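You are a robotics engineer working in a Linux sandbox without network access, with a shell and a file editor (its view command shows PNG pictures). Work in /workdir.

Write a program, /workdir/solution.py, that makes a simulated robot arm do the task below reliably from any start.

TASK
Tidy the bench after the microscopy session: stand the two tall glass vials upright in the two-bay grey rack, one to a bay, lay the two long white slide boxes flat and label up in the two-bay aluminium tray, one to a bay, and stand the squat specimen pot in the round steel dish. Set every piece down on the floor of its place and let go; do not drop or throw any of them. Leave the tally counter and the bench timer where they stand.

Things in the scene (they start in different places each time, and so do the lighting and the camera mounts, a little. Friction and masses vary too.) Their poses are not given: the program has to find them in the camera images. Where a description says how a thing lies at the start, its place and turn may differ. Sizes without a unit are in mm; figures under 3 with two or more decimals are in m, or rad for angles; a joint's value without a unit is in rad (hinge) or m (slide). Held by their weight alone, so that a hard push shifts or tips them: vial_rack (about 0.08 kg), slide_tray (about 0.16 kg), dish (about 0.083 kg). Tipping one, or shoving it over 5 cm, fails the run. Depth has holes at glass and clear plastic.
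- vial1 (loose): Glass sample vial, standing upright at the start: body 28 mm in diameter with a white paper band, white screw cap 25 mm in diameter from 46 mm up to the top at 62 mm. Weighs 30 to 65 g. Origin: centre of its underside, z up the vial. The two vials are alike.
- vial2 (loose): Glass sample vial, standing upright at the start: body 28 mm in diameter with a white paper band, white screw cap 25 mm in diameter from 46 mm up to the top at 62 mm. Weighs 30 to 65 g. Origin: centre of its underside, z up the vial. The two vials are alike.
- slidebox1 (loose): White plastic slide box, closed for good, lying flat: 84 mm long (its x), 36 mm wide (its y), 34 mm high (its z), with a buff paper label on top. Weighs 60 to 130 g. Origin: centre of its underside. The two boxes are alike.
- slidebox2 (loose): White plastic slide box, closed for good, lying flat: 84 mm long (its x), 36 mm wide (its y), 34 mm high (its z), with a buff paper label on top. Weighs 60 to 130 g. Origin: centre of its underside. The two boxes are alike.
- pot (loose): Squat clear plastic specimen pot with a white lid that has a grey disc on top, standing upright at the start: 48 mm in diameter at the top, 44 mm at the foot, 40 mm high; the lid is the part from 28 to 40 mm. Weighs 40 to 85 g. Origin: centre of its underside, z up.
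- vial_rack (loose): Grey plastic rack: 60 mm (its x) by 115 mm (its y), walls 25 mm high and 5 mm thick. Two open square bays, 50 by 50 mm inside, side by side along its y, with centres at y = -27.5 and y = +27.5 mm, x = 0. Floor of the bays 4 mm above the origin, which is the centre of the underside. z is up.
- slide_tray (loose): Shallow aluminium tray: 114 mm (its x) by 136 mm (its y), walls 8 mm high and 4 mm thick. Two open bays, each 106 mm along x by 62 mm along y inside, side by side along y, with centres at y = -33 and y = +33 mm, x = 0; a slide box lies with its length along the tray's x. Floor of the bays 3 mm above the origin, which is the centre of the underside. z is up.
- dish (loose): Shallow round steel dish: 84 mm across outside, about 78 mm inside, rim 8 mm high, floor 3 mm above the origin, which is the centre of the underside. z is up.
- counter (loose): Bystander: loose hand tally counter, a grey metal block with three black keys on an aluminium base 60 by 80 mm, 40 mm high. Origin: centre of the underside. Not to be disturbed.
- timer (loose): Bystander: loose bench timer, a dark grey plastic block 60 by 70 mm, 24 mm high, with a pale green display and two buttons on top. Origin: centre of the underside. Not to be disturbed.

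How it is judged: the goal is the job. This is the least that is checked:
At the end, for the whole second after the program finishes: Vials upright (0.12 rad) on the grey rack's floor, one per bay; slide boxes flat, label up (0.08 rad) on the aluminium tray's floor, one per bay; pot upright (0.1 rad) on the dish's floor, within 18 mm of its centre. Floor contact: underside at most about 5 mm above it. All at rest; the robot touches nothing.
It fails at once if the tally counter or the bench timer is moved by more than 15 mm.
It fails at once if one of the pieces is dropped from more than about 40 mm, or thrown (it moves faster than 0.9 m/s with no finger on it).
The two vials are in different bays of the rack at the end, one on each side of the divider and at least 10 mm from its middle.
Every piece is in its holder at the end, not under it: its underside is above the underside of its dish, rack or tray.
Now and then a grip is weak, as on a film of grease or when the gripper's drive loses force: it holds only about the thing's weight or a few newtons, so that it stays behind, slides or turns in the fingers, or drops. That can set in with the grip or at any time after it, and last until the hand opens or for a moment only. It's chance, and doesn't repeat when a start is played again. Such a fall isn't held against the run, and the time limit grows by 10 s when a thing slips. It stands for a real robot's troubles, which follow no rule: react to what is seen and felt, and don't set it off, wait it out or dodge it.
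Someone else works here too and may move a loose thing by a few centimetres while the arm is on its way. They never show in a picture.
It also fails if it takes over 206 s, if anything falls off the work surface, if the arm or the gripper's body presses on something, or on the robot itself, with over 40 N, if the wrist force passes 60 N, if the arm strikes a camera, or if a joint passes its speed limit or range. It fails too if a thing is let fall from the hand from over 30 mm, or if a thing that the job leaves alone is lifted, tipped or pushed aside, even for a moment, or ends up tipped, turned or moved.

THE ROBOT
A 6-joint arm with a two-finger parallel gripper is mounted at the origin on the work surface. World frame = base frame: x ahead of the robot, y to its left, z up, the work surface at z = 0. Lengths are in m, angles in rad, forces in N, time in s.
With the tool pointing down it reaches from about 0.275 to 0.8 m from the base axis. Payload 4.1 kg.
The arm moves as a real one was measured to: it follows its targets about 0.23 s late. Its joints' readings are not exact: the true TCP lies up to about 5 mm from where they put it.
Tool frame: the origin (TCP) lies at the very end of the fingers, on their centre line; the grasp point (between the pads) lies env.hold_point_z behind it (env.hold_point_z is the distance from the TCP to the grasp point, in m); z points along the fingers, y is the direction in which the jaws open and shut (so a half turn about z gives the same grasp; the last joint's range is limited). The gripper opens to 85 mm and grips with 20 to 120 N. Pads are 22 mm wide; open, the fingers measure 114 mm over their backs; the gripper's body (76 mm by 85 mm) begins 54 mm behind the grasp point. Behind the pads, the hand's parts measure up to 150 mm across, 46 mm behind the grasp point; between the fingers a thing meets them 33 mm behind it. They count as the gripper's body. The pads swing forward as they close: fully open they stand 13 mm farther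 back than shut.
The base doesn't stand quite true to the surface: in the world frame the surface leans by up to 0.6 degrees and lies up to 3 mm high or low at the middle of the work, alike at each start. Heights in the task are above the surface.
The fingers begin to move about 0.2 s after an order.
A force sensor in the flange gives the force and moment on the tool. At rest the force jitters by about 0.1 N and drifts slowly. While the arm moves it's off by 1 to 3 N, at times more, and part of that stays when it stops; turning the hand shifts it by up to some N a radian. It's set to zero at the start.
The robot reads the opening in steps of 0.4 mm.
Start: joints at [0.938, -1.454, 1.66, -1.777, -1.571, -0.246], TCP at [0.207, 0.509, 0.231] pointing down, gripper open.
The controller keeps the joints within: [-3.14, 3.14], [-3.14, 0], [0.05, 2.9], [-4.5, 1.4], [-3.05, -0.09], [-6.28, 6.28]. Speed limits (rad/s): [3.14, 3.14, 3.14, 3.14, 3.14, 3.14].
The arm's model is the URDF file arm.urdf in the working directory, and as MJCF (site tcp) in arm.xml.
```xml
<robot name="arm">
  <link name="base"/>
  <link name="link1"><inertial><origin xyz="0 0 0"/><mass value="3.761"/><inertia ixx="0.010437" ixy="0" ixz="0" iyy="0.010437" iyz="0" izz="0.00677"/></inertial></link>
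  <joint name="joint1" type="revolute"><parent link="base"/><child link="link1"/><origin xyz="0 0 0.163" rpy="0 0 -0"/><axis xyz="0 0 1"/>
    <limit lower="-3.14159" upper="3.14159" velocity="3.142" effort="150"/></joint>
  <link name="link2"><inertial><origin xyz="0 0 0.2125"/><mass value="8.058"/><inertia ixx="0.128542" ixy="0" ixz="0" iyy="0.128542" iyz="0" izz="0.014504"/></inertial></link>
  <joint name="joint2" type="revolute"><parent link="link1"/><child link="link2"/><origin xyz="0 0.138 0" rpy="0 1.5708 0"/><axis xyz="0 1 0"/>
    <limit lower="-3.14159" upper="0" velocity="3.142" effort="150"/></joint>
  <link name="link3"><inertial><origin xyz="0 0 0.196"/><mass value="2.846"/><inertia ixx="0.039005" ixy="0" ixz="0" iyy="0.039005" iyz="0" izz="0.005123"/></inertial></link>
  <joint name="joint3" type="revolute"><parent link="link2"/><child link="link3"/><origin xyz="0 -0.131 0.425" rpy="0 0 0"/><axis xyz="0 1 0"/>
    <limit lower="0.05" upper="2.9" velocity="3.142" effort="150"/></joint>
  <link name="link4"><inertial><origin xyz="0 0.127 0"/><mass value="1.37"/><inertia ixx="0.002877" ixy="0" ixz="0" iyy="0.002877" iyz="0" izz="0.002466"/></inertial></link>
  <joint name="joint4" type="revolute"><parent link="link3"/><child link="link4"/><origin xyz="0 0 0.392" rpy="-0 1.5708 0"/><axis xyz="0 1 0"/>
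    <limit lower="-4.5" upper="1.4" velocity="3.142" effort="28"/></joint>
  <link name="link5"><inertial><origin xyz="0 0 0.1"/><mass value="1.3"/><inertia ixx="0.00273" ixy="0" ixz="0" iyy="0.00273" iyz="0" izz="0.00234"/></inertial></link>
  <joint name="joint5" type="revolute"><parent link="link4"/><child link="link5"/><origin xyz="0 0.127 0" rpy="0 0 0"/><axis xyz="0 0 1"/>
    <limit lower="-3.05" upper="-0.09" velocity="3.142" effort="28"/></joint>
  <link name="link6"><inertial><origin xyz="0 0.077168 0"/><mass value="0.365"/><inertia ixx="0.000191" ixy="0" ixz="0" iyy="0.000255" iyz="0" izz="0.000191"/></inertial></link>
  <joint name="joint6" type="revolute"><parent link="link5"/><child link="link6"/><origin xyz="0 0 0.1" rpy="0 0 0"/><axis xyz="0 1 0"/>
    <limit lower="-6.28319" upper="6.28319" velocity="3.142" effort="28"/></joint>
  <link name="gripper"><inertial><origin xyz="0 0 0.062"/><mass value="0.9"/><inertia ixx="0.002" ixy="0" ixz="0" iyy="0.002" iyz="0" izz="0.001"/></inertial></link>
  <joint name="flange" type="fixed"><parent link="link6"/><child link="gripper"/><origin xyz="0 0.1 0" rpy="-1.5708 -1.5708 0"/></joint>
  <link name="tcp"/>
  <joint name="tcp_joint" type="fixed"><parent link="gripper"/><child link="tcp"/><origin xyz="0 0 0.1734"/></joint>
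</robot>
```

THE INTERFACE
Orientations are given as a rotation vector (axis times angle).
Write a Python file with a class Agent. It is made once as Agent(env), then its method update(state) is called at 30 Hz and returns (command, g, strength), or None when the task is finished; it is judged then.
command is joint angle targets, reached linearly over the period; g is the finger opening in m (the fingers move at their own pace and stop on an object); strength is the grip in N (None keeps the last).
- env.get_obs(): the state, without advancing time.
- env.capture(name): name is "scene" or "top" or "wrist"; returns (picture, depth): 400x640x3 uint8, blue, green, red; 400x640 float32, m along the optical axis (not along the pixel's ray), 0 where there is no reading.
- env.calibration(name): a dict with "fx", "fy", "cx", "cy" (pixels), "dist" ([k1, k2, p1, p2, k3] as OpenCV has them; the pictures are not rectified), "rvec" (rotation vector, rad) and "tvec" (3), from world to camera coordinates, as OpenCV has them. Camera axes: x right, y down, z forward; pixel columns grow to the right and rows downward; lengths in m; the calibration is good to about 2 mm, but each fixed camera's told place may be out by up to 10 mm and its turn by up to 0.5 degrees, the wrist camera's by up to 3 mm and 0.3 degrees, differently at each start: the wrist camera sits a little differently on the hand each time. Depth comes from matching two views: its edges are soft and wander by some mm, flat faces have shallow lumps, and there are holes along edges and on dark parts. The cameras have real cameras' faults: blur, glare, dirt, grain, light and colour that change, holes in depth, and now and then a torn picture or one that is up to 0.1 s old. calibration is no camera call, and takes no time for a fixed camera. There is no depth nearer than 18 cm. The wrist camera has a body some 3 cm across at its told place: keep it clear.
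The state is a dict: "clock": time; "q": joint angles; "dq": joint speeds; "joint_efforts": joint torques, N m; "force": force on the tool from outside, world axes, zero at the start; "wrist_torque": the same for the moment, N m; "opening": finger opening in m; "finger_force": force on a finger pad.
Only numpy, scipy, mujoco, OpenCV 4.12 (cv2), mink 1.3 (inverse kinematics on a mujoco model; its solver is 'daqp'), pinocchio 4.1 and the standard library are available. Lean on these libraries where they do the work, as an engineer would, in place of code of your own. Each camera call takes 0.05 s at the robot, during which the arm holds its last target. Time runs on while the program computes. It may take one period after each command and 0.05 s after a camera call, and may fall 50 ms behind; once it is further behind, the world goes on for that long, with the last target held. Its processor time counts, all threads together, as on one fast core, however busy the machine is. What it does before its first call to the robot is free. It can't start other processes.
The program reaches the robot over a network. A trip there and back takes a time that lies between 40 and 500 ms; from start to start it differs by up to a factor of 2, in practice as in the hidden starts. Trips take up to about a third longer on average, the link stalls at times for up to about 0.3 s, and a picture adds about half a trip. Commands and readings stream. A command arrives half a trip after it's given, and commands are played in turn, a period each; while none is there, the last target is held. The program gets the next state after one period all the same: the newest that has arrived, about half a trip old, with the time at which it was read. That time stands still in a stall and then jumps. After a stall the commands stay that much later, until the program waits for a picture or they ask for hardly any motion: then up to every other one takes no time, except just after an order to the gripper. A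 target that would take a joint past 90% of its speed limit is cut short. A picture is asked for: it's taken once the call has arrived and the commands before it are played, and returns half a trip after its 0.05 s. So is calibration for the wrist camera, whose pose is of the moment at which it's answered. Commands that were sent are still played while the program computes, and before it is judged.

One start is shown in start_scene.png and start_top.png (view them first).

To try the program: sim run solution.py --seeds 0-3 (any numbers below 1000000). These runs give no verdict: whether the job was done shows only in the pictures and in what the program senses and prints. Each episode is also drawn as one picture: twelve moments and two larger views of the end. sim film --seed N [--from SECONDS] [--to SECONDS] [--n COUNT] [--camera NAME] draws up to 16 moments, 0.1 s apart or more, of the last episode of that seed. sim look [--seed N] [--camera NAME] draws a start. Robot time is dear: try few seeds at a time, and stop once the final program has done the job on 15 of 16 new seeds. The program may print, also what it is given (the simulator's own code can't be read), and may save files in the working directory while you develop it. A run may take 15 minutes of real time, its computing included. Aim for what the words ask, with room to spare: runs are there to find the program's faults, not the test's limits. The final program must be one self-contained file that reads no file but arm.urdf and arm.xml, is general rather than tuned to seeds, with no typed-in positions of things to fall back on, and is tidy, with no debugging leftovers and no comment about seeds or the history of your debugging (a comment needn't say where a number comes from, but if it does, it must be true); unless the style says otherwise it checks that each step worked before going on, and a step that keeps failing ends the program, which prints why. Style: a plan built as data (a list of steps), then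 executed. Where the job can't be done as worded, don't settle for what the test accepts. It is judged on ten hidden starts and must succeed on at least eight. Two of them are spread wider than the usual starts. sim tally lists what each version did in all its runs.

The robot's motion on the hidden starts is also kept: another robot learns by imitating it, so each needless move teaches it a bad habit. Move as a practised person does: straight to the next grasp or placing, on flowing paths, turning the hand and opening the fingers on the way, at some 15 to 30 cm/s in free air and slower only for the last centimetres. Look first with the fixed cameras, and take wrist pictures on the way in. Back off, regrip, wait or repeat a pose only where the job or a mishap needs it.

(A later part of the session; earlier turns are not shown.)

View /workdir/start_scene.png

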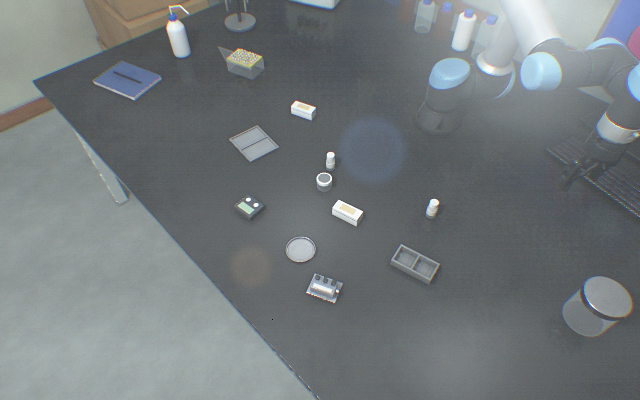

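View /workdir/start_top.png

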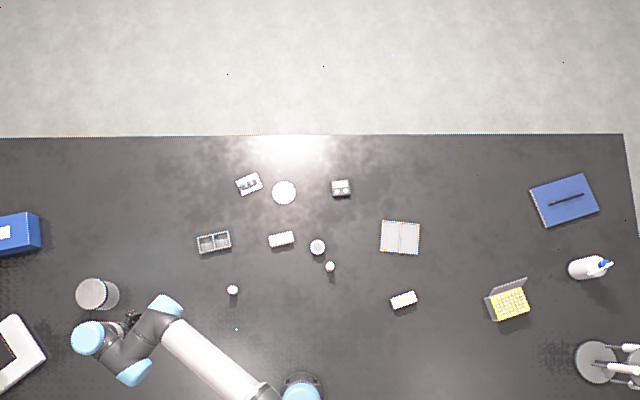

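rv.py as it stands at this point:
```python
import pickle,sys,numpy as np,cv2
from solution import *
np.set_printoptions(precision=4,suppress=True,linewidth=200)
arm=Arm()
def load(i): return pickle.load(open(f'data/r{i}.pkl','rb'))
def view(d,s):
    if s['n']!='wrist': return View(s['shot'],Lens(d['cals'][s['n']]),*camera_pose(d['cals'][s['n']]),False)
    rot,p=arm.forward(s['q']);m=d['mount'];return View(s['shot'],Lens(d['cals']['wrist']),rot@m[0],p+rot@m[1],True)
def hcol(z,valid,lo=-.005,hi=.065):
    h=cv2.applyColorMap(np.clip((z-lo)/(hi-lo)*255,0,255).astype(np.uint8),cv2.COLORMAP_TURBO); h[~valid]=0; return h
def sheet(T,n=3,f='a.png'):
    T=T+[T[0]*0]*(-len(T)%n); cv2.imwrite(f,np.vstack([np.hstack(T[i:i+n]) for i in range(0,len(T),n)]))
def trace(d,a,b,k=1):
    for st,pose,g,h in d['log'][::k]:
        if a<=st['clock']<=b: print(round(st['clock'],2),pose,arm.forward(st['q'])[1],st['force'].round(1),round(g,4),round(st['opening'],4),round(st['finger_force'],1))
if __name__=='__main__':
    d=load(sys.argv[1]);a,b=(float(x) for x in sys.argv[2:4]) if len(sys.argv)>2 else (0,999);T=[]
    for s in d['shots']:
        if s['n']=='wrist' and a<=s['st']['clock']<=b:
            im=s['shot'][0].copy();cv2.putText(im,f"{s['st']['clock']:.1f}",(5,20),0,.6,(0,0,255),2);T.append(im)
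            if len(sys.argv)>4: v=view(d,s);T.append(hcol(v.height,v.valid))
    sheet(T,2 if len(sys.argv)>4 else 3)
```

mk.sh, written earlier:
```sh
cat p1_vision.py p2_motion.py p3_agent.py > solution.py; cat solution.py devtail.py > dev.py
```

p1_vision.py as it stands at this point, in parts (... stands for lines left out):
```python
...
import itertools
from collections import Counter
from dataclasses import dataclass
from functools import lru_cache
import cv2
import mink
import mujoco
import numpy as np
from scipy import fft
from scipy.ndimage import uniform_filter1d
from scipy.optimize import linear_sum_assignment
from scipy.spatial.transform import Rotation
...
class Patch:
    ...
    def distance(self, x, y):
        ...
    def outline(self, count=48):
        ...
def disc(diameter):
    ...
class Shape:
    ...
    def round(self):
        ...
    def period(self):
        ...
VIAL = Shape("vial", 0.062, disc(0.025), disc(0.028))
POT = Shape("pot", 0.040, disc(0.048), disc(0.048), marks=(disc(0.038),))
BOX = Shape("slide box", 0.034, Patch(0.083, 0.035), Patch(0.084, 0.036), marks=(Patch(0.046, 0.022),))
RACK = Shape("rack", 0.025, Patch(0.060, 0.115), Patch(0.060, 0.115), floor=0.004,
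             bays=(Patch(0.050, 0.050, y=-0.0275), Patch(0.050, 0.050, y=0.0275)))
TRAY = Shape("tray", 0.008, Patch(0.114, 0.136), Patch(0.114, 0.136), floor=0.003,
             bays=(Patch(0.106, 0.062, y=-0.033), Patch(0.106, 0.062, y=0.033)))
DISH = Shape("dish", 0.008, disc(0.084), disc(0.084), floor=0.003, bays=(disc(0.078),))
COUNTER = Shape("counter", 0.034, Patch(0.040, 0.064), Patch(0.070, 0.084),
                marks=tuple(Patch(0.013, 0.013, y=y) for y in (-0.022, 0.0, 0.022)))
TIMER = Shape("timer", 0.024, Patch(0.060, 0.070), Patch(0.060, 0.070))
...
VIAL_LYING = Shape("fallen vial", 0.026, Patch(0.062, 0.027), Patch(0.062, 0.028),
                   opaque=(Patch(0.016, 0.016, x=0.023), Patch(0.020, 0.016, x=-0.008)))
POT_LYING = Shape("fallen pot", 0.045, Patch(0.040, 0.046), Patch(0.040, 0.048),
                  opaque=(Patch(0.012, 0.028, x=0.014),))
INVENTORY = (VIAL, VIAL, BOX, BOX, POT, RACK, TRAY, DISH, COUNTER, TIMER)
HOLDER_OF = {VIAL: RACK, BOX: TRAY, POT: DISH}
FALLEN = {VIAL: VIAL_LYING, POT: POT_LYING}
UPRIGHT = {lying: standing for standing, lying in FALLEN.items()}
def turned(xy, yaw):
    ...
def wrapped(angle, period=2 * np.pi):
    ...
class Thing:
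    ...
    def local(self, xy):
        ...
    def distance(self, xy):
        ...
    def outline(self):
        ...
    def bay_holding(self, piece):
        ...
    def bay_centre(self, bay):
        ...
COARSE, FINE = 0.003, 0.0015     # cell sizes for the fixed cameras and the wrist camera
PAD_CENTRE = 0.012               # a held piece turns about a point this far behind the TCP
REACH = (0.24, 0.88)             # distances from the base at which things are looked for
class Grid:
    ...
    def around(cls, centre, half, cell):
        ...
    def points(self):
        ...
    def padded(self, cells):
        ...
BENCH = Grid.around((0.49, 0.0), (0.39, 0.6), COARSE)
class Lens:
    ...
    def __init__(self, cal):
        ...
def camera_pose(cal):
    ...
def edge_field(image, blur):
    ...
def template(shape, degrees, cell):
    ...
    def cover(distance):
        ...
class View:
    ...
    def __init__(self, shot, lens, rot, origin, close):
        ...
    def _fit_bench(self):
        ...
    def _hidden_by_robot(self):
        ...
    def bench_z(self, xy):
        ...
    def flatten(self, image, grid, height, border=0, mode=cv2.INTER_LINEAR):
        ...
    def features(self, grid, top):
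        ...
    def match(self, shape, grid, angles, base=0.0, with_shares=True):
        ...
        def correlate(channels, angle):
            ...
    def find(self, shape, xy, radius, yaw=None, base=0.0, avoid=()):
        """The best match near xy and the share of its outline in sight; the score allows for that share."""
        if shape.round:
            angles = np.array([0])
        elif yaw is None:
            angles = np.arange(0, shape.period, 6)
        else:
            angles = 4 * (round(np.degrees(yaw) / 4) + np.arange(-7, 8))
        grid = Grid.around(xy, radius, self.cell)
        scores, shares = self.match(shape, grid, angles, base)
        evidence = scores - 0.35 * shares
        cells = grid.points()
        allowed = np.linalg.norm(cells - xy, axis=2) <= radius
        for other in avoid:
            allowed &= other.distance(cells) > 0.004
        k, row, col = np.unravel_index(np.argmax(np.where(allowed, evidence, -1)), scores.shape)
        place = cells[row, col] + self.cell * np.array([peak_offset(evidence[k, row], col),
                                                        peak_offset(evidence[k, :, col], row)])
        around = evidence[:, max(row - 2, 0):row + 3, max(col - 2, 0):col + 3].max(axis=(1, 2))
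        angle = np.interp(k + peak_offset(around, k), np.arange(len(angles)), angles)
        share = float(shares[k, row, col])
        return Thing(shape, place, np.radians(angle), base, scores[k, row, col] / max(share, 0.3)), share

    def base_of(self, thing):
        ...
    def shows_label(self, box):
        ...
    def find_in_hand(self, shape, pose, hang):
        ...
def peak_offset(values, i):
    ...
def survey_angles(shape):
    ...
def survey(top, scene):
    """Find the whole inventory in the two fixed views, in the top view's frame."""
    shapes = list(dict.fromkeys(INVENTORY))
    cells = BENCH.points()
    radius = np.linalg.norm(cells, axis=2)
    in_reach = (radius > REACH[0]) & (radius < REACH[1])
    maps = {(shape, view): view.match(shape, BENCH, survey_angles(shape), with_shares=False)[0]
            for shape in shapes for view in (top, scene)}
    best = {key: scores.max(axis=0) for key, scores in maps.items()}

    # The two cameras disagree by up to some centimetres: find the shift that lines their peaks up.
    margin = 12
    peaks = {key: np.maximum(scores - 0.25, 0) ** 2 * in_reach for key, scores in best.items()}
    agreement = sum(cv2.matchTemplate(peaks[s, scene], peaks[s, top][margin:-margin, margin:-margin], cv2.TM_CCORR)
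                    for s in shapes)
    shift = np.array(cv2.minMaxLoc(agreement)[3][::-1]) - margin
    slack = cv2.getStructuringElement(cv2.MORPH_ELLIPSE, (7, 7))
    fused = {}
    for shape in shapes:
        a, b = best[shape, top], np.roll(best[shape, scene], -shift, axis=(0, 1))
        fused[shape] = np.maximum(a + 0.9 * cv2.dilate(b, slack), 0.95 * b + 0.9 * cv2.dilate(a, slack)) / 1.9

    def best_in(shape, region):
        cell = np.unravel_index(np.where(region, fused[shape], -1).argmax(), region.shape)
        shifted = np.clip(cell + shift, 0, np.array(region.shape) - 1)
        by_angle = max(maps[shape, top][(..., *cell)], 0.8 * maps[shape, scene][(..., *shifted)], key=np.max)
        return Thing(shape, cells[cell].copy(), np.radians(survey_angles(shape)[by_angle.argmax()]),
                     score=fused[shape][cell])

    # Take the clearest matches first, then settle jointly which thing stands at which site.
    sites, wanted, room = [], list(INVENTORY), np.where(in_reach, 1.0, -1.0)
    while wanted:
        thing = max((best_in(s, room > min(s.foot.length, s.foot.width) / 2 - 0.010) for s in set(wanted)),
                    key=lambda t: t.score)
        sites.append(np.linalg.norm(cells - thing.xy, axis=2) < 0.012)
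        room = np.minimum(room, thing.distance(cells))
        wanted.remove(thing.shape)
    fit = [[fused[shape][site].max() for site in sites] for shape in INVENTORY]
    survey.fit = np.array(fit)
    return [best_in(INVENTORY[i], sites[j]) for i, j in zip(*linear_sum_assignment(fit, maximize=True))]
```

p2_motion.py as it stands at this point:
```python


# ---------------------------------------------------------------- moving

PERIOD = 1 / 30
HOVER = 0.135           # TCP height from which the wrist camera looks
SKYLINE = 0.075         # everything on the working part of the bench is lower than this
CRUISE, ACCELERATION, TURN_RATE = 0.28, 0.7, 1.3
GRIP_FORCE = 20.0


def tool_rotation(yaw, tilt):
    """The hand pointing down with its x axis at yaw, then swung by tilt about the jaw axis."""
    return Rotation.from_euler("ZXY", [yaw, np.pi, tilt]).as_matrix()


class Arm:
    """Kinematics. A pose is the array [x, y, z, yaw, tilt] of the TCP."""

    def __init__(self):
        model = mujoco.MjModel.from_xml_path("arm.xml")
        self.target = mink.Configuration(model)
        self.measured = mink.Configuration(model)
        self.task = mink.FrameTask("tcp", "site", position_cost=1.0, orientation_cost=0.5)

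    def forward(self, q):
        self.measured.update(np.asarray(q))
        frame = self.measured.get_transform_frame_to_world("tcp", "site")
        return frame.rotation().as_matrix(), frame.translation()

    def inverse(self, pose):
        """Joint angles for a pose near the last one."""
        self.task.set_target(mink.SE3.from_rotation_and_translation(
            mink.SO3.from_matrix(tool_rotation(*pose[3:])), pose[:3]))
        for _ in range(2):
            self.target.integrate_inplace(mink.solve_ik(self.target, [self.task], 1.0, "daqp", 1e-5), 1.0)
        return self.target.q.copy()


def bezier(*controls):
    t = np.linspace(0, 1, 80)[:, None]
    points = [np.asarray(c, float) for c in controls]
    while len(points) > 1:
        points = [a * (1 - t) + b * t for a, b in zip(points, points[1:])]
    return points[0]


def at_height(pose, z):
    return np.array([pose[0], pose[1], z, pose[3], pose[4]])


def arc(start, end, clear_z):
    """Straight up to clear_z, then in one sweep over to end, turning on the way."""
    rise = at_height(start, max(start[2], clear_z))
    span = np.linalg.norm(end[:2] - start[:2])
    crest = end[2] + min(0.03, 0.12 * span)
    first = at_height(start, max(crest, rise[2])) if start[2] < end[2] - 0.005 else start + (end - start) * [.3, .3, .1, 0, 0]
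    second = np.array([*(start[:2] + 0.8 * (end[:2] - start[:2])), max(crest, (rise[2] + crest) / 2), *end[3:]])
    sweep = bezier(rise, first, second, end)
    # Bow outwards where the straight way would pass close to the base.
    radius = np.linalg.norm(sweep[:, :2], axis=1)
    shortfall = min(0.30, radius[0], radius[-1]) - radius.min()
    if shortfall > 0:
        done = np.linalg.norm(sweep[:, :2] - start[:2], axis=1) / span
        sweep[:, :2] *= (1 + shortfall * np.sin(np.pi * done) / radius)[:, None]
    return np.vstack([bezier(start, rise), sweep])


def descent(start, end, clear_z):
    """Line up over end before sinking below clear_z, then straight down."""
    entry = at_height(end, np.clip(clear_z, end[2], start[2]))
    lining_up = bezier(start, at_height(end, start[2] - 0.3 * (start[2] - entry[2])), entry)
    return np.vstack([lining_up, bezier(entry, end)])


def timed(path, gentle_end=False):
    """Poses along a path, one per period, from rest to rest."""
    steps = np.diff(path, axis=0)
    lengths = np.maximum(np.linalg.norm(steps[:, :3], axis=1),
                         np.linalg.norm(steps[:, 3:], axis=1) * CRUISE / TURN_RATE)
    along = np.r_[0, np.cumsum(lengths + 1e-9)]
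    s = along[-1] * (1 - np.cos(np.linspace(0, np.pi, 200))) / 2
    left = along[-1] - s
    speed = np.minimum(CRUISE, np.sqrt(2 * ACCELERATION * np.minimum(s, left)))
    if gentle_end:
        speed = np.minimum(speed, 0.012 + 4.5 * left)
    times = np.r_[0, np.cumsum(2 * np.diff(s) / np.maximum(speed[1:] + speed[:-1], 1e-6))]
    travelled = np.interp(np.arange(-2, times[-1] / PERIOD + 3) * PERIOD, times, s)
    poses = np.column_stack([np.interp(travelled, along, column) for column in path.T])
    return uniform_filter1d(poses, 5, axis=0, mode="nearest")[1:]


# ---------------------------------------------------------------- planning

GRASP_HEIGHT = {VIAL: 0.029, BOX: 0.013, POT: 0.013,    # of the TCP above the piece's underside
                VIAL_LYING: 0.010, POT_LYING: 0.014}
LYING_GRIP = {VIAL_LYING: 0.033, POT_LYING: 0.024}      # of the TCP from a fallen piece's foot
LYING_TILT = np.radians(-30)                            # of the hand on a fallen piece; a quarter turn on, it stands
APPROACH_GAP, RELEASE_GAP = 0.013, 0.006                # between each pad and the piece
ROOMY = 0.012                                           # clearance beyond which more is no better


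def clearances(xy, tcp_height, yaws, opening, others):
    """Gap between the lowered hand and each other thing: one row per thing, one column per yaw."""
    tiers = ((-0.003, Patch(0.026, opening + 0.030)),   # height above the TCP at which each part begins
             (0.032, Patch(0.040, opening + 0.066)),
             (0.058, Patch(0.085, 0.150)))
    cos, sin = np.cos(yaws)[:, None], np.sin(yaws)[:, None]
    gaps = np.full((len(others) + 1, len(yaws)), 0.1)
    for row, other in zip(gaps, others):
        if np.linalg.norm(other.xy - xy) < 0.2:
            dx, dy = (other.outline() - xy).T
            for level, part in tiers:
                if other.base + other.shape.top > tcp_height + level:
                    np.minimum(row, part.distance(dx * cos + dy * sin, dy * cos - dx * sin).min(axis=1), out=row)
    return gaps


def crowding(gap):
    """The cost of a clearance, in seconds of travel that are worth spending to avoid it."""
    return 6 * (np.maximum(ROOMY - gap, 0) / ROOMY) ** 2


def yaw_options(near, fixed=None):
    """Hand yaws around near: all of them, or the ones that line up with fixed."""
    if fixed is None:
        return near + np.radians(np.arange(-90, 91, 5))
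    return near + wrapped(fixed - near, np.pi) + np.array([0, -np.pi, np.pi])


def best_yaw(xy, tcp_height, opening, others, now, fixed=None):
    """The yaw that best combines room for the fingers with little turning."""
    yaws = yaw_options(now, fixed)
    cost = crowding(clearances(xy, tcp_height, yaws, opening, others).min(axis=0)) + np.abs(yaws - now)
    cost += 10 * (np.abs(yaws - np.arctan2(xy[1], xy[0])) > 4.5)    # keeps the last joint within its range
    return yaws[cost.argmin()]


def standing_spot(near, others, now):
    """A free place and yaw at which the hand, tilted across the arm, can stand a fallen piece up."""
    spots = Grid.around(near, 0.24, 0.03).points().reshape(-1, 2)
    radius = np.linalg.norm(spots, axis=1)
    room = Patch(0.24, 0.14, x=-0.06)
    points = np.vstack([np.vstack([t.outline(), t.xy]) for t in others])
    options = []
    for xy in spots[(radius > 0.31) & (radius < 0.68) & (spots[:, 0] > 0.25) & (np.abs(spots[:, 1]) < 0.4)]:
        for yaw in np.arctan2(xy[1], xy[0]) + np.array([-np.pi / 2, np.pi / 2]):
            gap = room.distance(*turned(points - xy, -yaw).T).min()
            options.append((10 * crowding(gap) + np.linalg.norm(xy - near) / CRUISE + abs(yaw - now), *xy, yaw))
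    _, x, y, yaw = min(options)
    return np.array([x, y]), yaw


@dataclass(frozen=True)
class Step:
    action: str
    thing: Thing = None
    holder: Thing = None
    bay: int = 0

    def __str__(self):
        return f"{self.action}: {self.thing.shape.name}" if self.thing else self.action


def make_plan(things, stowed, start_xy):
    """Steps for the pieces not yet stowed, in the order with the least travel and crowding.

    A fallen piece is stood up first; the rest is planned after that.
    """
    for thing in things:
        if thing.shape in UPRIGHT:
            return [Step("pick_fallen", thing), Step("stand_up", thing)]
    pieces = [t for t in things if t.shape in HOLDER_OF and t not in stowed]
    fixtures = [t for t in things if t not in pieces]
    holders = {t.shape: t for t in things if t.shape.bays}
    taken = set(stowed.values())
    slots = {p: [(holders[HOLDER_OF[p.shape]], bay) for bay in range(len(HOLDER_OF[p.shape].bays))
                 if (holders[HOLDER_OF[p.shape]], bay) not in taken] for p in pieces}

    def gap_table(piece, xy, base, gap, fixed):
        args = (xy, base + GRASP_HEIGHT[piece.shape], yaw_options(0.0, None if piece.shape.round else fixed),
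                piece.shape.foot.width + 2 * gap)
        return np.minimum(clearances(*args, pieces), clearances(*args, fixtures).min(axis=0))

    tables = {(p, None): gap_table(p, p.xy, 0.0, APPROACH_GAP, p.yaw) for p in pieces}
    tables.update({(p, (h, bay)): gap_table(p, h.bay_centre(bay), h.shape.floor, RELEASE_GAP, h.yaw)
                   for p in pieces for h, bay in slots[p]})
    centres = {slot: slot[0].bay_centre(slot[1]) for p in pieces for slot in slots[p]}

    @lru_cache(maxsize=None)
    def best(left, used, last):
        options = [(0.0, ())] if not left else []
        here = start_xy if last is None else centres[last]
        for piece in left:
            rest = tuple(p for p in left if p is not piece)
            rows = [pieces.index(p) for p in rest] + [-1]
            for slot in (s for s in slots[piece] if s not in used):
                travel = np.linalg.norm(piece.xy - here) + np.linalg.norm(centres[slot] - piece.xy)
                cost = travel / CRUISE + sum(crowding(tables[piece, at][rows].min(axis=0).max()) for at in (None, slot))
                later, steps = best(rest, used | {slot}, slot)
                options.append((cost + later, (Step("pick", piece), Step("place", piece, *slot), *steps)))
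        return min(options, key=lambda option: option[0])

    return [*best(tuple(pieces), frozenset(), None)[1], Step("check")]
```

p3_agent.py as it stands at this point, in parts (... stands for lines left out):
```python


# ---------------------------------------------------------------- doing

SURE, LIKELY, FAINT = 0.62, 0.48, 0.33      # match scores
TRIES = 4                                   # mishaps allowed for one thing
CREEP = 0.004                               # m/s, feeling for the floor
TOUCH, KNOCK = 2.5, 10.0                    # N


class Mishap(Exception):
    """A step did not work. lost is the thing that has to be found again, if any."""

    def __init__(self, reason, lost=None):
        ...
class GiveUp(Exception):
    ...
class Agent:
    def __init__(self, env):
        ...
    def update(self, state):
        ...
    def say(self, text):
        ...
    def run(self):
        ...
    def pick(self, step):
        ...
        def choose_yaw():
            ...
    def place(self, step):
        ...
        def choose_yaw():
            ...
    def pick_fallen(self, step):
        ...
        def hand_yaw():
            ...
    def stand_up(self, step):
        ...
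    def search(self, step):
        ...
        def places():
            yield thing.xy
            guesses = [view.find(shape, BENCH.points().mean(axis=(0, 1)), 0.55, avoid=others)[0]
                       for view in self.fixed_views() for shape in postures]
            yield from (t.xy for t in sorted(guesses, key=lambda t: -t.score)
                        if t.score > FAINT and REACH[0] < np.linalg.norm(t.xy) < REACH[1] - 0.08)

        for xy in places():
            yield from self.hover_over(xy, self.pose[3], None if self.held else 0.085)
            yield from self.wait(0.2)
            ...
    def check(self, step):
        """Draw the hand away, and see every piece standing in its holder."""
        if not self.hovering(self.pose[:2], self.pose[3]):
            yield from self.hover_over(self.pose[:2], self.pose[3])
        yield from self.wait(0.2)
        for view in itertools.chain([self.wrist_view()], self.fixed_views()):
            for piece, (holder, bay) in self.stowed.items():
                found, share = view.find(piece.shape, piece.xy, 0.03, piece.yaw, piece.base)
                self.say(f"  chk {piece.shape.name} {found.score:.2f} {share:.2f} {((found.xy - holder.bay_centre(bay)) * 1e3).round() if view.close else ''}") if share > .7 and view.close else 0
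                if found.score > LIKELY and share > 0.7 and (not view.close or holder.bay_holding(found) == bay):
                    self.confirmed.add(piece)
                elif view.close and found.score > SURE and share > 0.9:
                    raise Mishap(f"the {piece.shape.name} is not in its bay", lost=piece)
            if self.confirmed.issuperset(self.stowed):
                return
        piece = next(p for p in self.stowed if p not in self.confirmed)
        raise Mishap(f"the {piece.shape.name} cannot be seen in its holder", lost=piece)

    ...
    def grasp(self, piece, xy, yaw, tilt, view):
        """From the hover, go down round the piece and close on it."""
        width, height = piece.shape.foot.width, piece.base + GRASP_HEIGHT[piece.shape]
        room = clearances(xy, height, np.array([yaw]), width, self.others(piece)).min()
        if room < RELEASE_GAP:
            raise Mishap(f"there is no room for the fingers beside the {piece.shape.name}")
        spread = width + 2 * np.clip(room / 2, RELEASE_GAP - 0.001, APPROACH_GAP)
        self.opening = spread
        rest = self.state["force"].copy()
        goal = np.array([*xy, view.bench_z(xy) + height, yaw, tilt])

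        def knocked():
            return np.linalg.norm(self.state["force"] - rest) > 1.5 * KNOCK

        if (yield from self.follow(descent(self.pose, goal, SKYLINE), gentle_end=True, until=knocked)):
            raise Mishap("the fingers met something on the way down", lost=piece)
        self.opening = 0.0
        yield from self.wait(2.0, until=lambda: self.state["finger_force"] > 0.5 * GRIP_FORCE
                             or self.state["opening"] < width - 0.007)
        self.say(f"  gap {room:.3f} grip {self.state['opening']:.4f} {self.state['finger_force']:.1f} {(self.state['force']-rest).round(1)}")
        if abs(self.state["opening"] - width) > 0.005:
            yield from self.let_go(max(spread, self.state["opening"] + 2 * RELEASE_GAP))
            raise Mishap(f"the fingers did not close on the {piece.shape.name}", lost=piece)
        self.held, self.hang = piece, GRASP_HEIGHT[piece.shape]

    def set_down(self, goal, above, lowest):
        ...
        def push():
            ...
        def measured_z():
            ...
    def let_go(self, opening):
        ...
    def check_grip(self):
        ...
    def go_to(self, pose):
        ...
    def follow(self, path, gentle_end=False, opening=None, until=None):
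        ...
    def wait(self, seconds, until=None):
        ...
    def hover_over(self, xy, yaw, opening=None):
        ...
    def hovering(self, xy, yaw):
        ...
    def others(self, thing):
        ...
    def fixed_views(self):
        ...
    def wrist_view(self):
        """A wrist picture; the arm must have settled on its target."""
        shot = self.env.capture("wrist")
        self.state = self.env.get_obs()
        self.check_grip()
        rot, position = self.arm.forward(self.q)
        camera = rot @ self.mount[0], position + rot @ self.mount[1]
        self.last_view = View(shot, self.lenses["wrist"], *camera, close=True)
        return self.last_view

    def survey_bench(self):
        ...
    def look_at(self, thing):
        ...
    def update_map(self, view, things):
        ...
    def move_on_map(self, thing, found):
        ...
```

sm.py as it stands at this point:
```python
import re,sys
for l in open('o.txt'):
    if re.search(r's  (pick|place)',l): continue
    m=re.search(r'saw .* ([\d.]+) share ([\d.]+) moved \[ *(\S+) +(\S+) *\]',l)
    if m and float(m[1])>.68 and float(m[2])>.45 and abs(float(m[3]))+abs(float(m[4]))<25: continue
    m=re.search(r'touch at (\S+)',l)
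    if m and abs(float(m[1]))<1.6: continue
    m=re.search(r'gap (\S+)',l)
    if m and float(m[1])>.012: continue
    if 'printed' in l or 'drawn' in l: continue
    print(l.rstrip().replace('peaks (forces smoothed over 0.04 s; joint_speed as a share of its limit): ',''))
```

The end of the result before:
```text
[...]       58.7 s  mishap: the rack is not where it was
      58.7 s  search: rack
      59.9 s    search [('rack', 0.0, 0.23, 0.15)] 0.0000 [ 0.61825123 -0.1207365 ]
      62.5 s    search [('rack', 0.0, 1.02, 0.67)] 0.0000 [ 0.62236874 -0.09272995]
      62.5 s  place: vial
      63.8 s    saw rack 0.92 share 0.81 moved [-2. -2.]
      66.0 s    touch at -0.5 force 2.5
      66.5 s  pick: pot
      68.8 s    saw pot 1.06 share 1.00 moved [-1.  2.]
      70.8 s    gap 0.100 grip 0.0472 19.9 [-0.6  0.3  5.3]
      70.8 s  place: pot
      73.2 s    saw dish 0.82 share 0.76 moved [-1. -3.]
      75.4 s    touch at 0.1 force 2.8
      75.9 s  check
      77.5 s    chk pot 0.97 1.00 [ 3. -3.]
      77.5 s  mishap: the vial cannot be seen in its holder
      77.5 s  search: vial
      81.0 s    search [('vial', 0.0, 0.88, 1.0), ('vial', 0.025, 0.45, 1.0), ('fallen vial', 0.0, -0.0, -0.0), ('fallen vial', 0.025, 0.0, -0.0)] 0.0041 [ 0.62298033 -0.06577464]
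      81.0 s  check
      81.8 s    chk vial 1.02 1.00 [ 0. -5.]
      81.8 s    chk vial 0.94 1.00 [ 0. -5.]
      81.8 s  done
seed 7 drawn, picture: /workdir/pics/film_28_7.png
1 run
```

```bash
cd /workdir; python - <<'E'
from rv import *
import glob
for f in sorted(glob.glob('data/r*.pkl')):
    d=load(f[6:10]);print(f[6:10],[round(float(np.linalg.norm(arm.forward(s['q'])[1]-arm.forward(s['st']['q'])[1])*1e3),1) for s in d['shots'] if s['n']=='wrist'])
d=load('3a05');trace(d,43.3,45.5,3)
T=[s['shot'][0] for s in d['shots'] if 44<s['st']['clock']<45.5]
for s in d['shots']:
    if 44<s['st']['clock']<45.5: print(s['st']['clock'],s['pose'],view(d,s).find(VIAL,s['pose'][:2],.05))
d=load('239a');T+=[s['shot'][0] for s in d['shots'] if 26<s['st']['clock']<31 or 52<s['st']['clock']]
sheet([t for t in T])
E
```

View /workdir/a.png

```text
1ed1 [0.5, 0.6, 0.4, 0.4, 0.3, 0.5, 0.4, 0.3, 0.5, 0.4, 0.4]
235f [0.6, 1.1, 0.8, 0.9, 0.6, 0.9, 0.7, 0.3, 0.5, 0.7, 0.7]
239a [0.5, 0.6, 0.6, 0.6, 0.6, 0.6, 0.6, 0.8, 0.6, 0.6, 0.4]
3336 [0.6, 0.7, 1.5, 1.1, 0.6, 0.6, 0.7, 0.7, 0.6, 1.6, 0.6]
378e [0.5, 0.9, 0.6, 0.0]
3a05 [0.6, 0.5, 0.1, 0.8, 0.6, 0.6, 0.1, 0.6, 0.8, 0.7, 1.7, 0.0, 0.7, 0.6, 0.5, 0.1, 0.0, 0.5, 0.6, 0.5, 0.7, 0.7, 0.7, 0.6, 0.0]
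4ffe [0.7, 0.9, 0.8, 1.6, 1.7, 0.8, 0.7, 0.8, 1.3, 0.8, 0.7]
5780 [0.7, 0.8, 0.9, 0.9, 0.7, 0.7, 0.9, 1.5, 0.8, 0.7, 0.7]
5c6b [0.6, 0.5, 0.4, 0.1, 0.2, 0.9, 0.7]
7ffd [1.7, 0.7, 0.6, 1.5, 0.5, 0.6, 0.7, 0.6, 0.9, 0.8, 0.6]
8270 [0.3, 0.7, 0.7, 0.6, 0.6, 0.5, 0.7, 0.5, 0.7, 0.6, 0.6]
8ede [0.7, 0.8, 0.8, 0.8, 2.0, 0.9, 1.3, 1.6, 1.3, 0.9, 0.8]
b946 [0.8, 0.1, 0.5, 0.3, 0.4, 0.7, 0.6]
e511 [0.8, 0.7, 0.9, 1.3, 0.9, 0.8, 2.0, 0.7, 0.7, 1.8, 0.8]
43.33 [ 0.498  -0.0211  0.1477  3.1638  0.    ] [ 0.5052 -0.1592  0.1389] [-4.7 -0.9  0.1] 0.085 0.0848 0.0
43.36 [0.4968 0.003  0.1451 3.1638 0.    ] [ 0.5049 -0.1511  0.1397] [-4.8  0.2 -0.2] 0.085 0.0848 0.0
43.36 [0.496  0.0201 0.141  3.1638 0.    ] [ 0.5049 -0.1511  0.1397] [-4.8  0.2 -0.2] 0.085 0.0848 0.0
43.62 [0.4956 0.03   0.1371 3.1638 0.    ] [ 0.5021 -0.0813  0.1459] [-5.1  0.8 -0.7] 0.085 0.0848 0.0
43.73 [0.4954 0.0336 0.1352 3.1638 0.    ] [ 0.5008 -0.0631  0.1472] [-3.8  1.8  0.3] 0.085 0.0848 0.0
43.83 [0.4954 0.034  0.135  3.1638 0.    ] [ 0.5    -0.0547  0.1476] [-4.  -0.9  0.7] 0.085 0.0848 0.0
43.92 [0.4954 0.034  0.135  3.1638 0.    ] [ 0.4994 -0.0415  0.1477] [-3.9 -1.2 -0.6] 0.085 0.0848 0.0
44.02 [0.4954 0.034  0.135  3.1638 0.    ] [ 0.4986 -0.0226  0.1468] [-4.8  0.3 -1.6] 0.085 0.0848 0.0
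44.77 [0.4954 0.034  0.135  3.1638 0.    ] [0.4954 0.0337 0.1351] [-4.7 -0.  -0.2] 0.085 0.0848 0.0
44.85 [0.4954 0.034  0.135  3.1638 0.    ] [0.4954 0.0338 0.135 ] [-4.8  0.1 -0.3] 0.085 0.0848 0.0
45.38 [0.4957 0.0341 0.134  3.1638 0.    ] [0.4954 0.0339 0.135 ] [-4.8 -0.1 -0.3] 0.054 0.0848 0.0
45.48 [0.497  0.0347 0.1283 3.1638 0.    ] [0.4954 0.034  0.135 ] [-4.8 -0.3 -0.2] 0.054 0.0848 0.0
44.5583 [0.4954 0.034  0.135  3.1638 0.    ] (Thing(shape=Shape(name='vial', top=0.062, face=Patch(length=0.025, width=0.025, x=0.0, y=0.0, disc=True), foot=Patch(length=0.028, width=0.028, x=0.0, y=0.0, disc=True), bays=(), marks=(), opaque=(), floor=0.0), xy=array([0.5003, 0.0448]), yaw=np.float64(0.0), base=0.0, score=np.float32(0.9689085)), 0.9999998807907104)
45.3167 [0.4954 0.034  0.135  3.1638 0.    ] (Thing(shape=Shape(name='vial', top=0.062, face=Patch(length=0.025, width=0.025, x=0.0, y=0.0, disc=True), foot=Patch(length=0.028, width=0.028, x=0.0, y=0.0, disc=True), bays=(), marks=(), opaque=(), floor=0.0), xy=array([0.5011, 0.0367]), yaw=np.float64(0.0), base=0.0, score=np.float32(1.0092094)), 1.0000001192092896)
```

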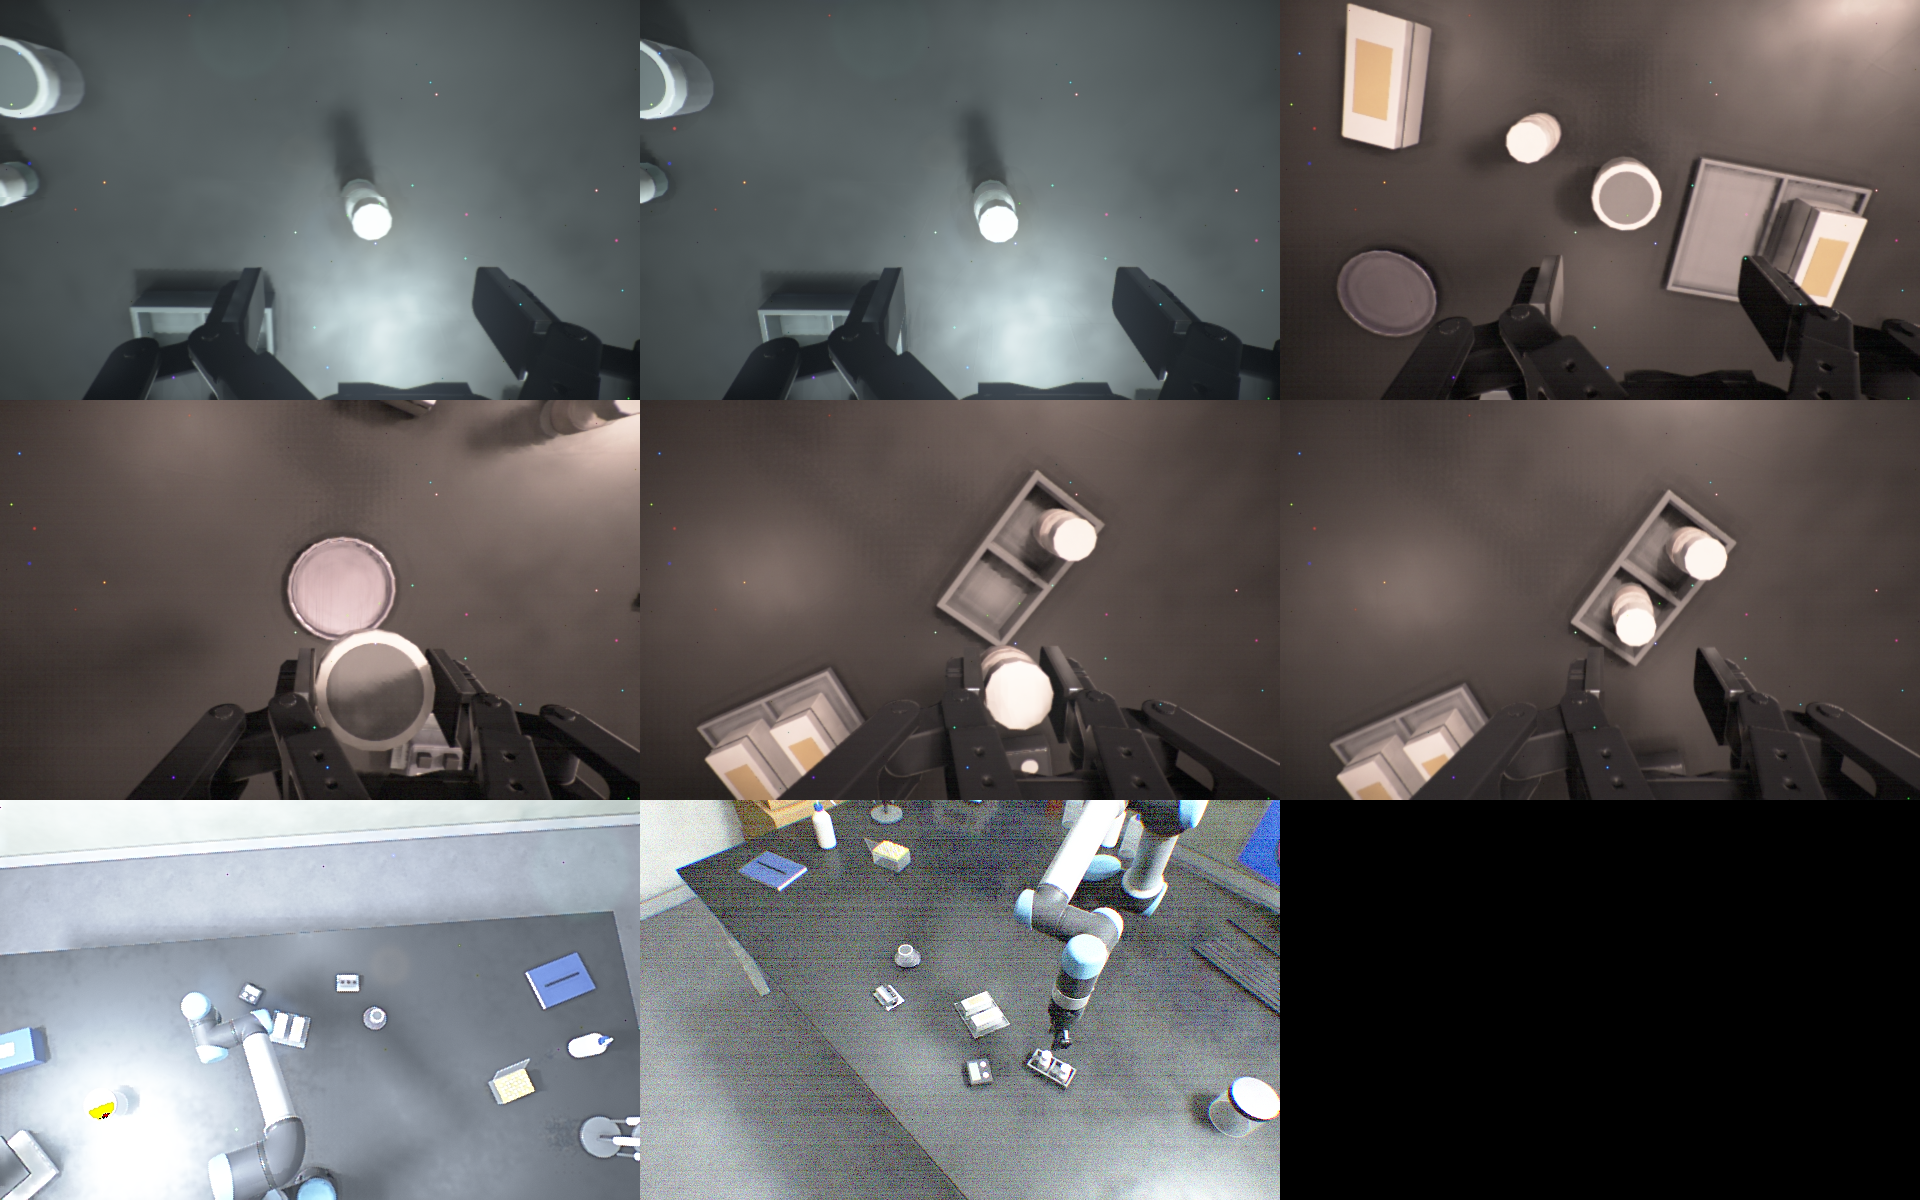

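```bash
cd /workdir; python - <<'E'
s=open('p1_vision.py').read()
s=s.replace('''        evidence = scores - 0.35 * shares
        cells = grid.points()
        allowed = np.linalg.norm(cells - xy, axis=2) <= radius
''','''        cells = grid.points()
        remoteness = np.linalg.norm(cells - xy, axis=2) / radius
        evidence = scores - 0.35 * shares - 0.1 * remoteness
        allowed = remoteness <= 1
''')
s=s.replace('''    fused = {}
''','''    hidden = cv2.blur(top.flatten(top.clear, BENCH, 0.03), (9, 9)) < 0.7
    fused = {}
''').replace('''        fused[shape] = np.max''','''        a = np.where(hidden, np.maximum(a, 0.6 * b), a)
        fused[shape] = np.max''').replace("    survey.fit = np.array(fit)\n","")
open('p1_vision.py','w').write(s)
s=open('p2_motion.py').read()
s=s.replace("ROOMY = 0.012 ","ROOMY = 0.016 ").replace("return 6 * (np.max","return 8 * (np.max")
open('p2_motion.py','w').write(s)
s=open('p3_agent.py').read()
a=s.index("        room = clearances(xy"); b=s.index("        self.opening = spread")
s=s[:a]+'''        others = self.others(piece)
        room, gap = max((min(gap, clearances(xy, height, np.array([yaw]), width + 2 * gap, others).min() + gap / 10), gap)
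                        for gap in np.linspace(0.004, APPROACH_GAP, 10))
        if room < 0.003:
            raise Mishap(f"there is no room for the fingers beside the {piece.shape.name}")
        spread = width + 2 * gap
'''+s[b:]
a=s.index('        """A wrist picture; the arm'); b=s.index("        camera = rot @")
s=s[:a]+'''        """A wrist picture, taken once the arm has settled on its target."""
        for _ in range(3):
            shot = self.env.capture("wrist")
            self.state = self.env.get_obs()
            self.check_grip()
            rot, position = self.arm.forward(self.state["q"])
            if np.linalg.norm(position - self.pose[:3]) < 0.0014:
                break
'''+s[b:]
s=s.replace("self.wait(0.2)","self.wait(SETTLE)").replace("TOUCH, KNOCK =","SETTLE = 0.23                               # s, for the arm to catch up before a picture\nTOUCH, KNOCK =")
open('p3_agent.py','w').write(s)
s=open('sm.py').read().replace("m and float(m[1])>.012","m and float(m[1])>.0125").replace("<1.6","<2.2").replace("    if 'printed'","    if re.search(r's  (check|done)',l): continue\n    if 'printed'")
open('sm.py','w').write(s)
E
sh mk.sh; sim run dev.py --seeds 100-107 > o.txt; python sm.py
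```

```text
seed 100: ran (54.51 s, 1.05 s of it while the program computed)
  {'wrist_N': 12.68, 'joint_speed': 0.43}
    id bd57
       3.8 s    saw vial 0.99 share 1.00 moved [ 9. 18.]
      52.6 s    chk vial 0.89 1.00 [-1.  0.]
      52.6 s    chk vial 0.88 1.00 [-1. -1.]
seed 101: ran (54.91 s, 0.98 s of it while the program computed)
  {'wrist_N': 15.25, 'joint_speed': 0.46}
    id 17c4
      40.0 s    touch at 2.4 force 4.8
      53.1 s    chk slide box 1.11 0.84 [-0. -1.]
      53.1 s    chk slide box 1.08 0.92 [-0. -0.]
seed 102: ran (54.37 s, 1.0 s of it while the program computed)
  {'wrist_N': 14.23, 'joint_speed': 0.58}; upsets: ['vial1 was moved 26 mm at 3.2 s']
    id 530c
      43.8 s    saw vial 1.00 share 1.00 moved [-24.  13.]
      48.0 s    saw rack 1.09 share 0.45 moved [1. 4.]
      52.1 s    chk vial 1.02 0.95 [-0. -1.]
seed 103: ran (56.98 s, 1.05 s of it while the program computed)
  {'wrist_N': 15.11, 'joint_speed': 0.44}; upsets: ['vial1 was moved 18 mm at 8.3 s']
    id 8626
      15.4 s    saw vial 1.14 share 0.65 moved [  3. -27.]
      55.0 s    chk vial 0.91 1.00 [-0. -5.]
      55.0 s    chk vial 0.93 1.00 [1. 0.]
seed 104: ran (54.29 s, 0.81 s of it while the program computed)
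  {'wrist_N': 13.3, 'joint_speed': 0.35}
    id 562b
      52.3 s    chk slide box 1.14 0.85 [2. 0.]
      52.3 s    chk pot 0.95 0.86 [1. 2.]
      52.3 s    chk slide box 1.02 0.93 [1. 2.]
seed 105: ran (53.68 s, 0.97 s of it while the program computed)
  {'wrist_N': 18.88, 'joint_speed': 0.56}; upsets: ['vial1 was moved 29 mm at 13.5 s']
    id 24d3
      51.8 s    chk vial 0.90 1.00 [ 2. -0.]
      51.8 s    chk vial 0.81 1.00 [ 2. -1.]
seed 106: ran (56.17 s, 0.91 s of it while the program computed)
  {'wrist_N': 16.88, 'joint_speed': 0.47}
    id 27ba
      54.2 s    chk slide box 1.12 0.82 [-0.  0.]
      54.2 s    chk slide box 1.04 0.91 [0. 0.]
seed 107: ran (51.2 s, 0.77 s of it while the program computed)
  {'wrist_N': 51.01, 'joint_speed': 0.4}
    id a995
       3.7 s    saw vial 1.00 share 1.00 moved [ 5. 27.]
       8.1 s    saw rack 1.05 share 0.40 moved [ 4. -6.]
      26.4 s  mishap: the vial met something above its place
      29.4 s    touch at 3.5 force 10.2
      49.4 s    chk slide box 1.08 0.88 [-2. -1.]
      49.4 s    chk slide box 1.01 0.92 [ 1. -1.]
8 run
```

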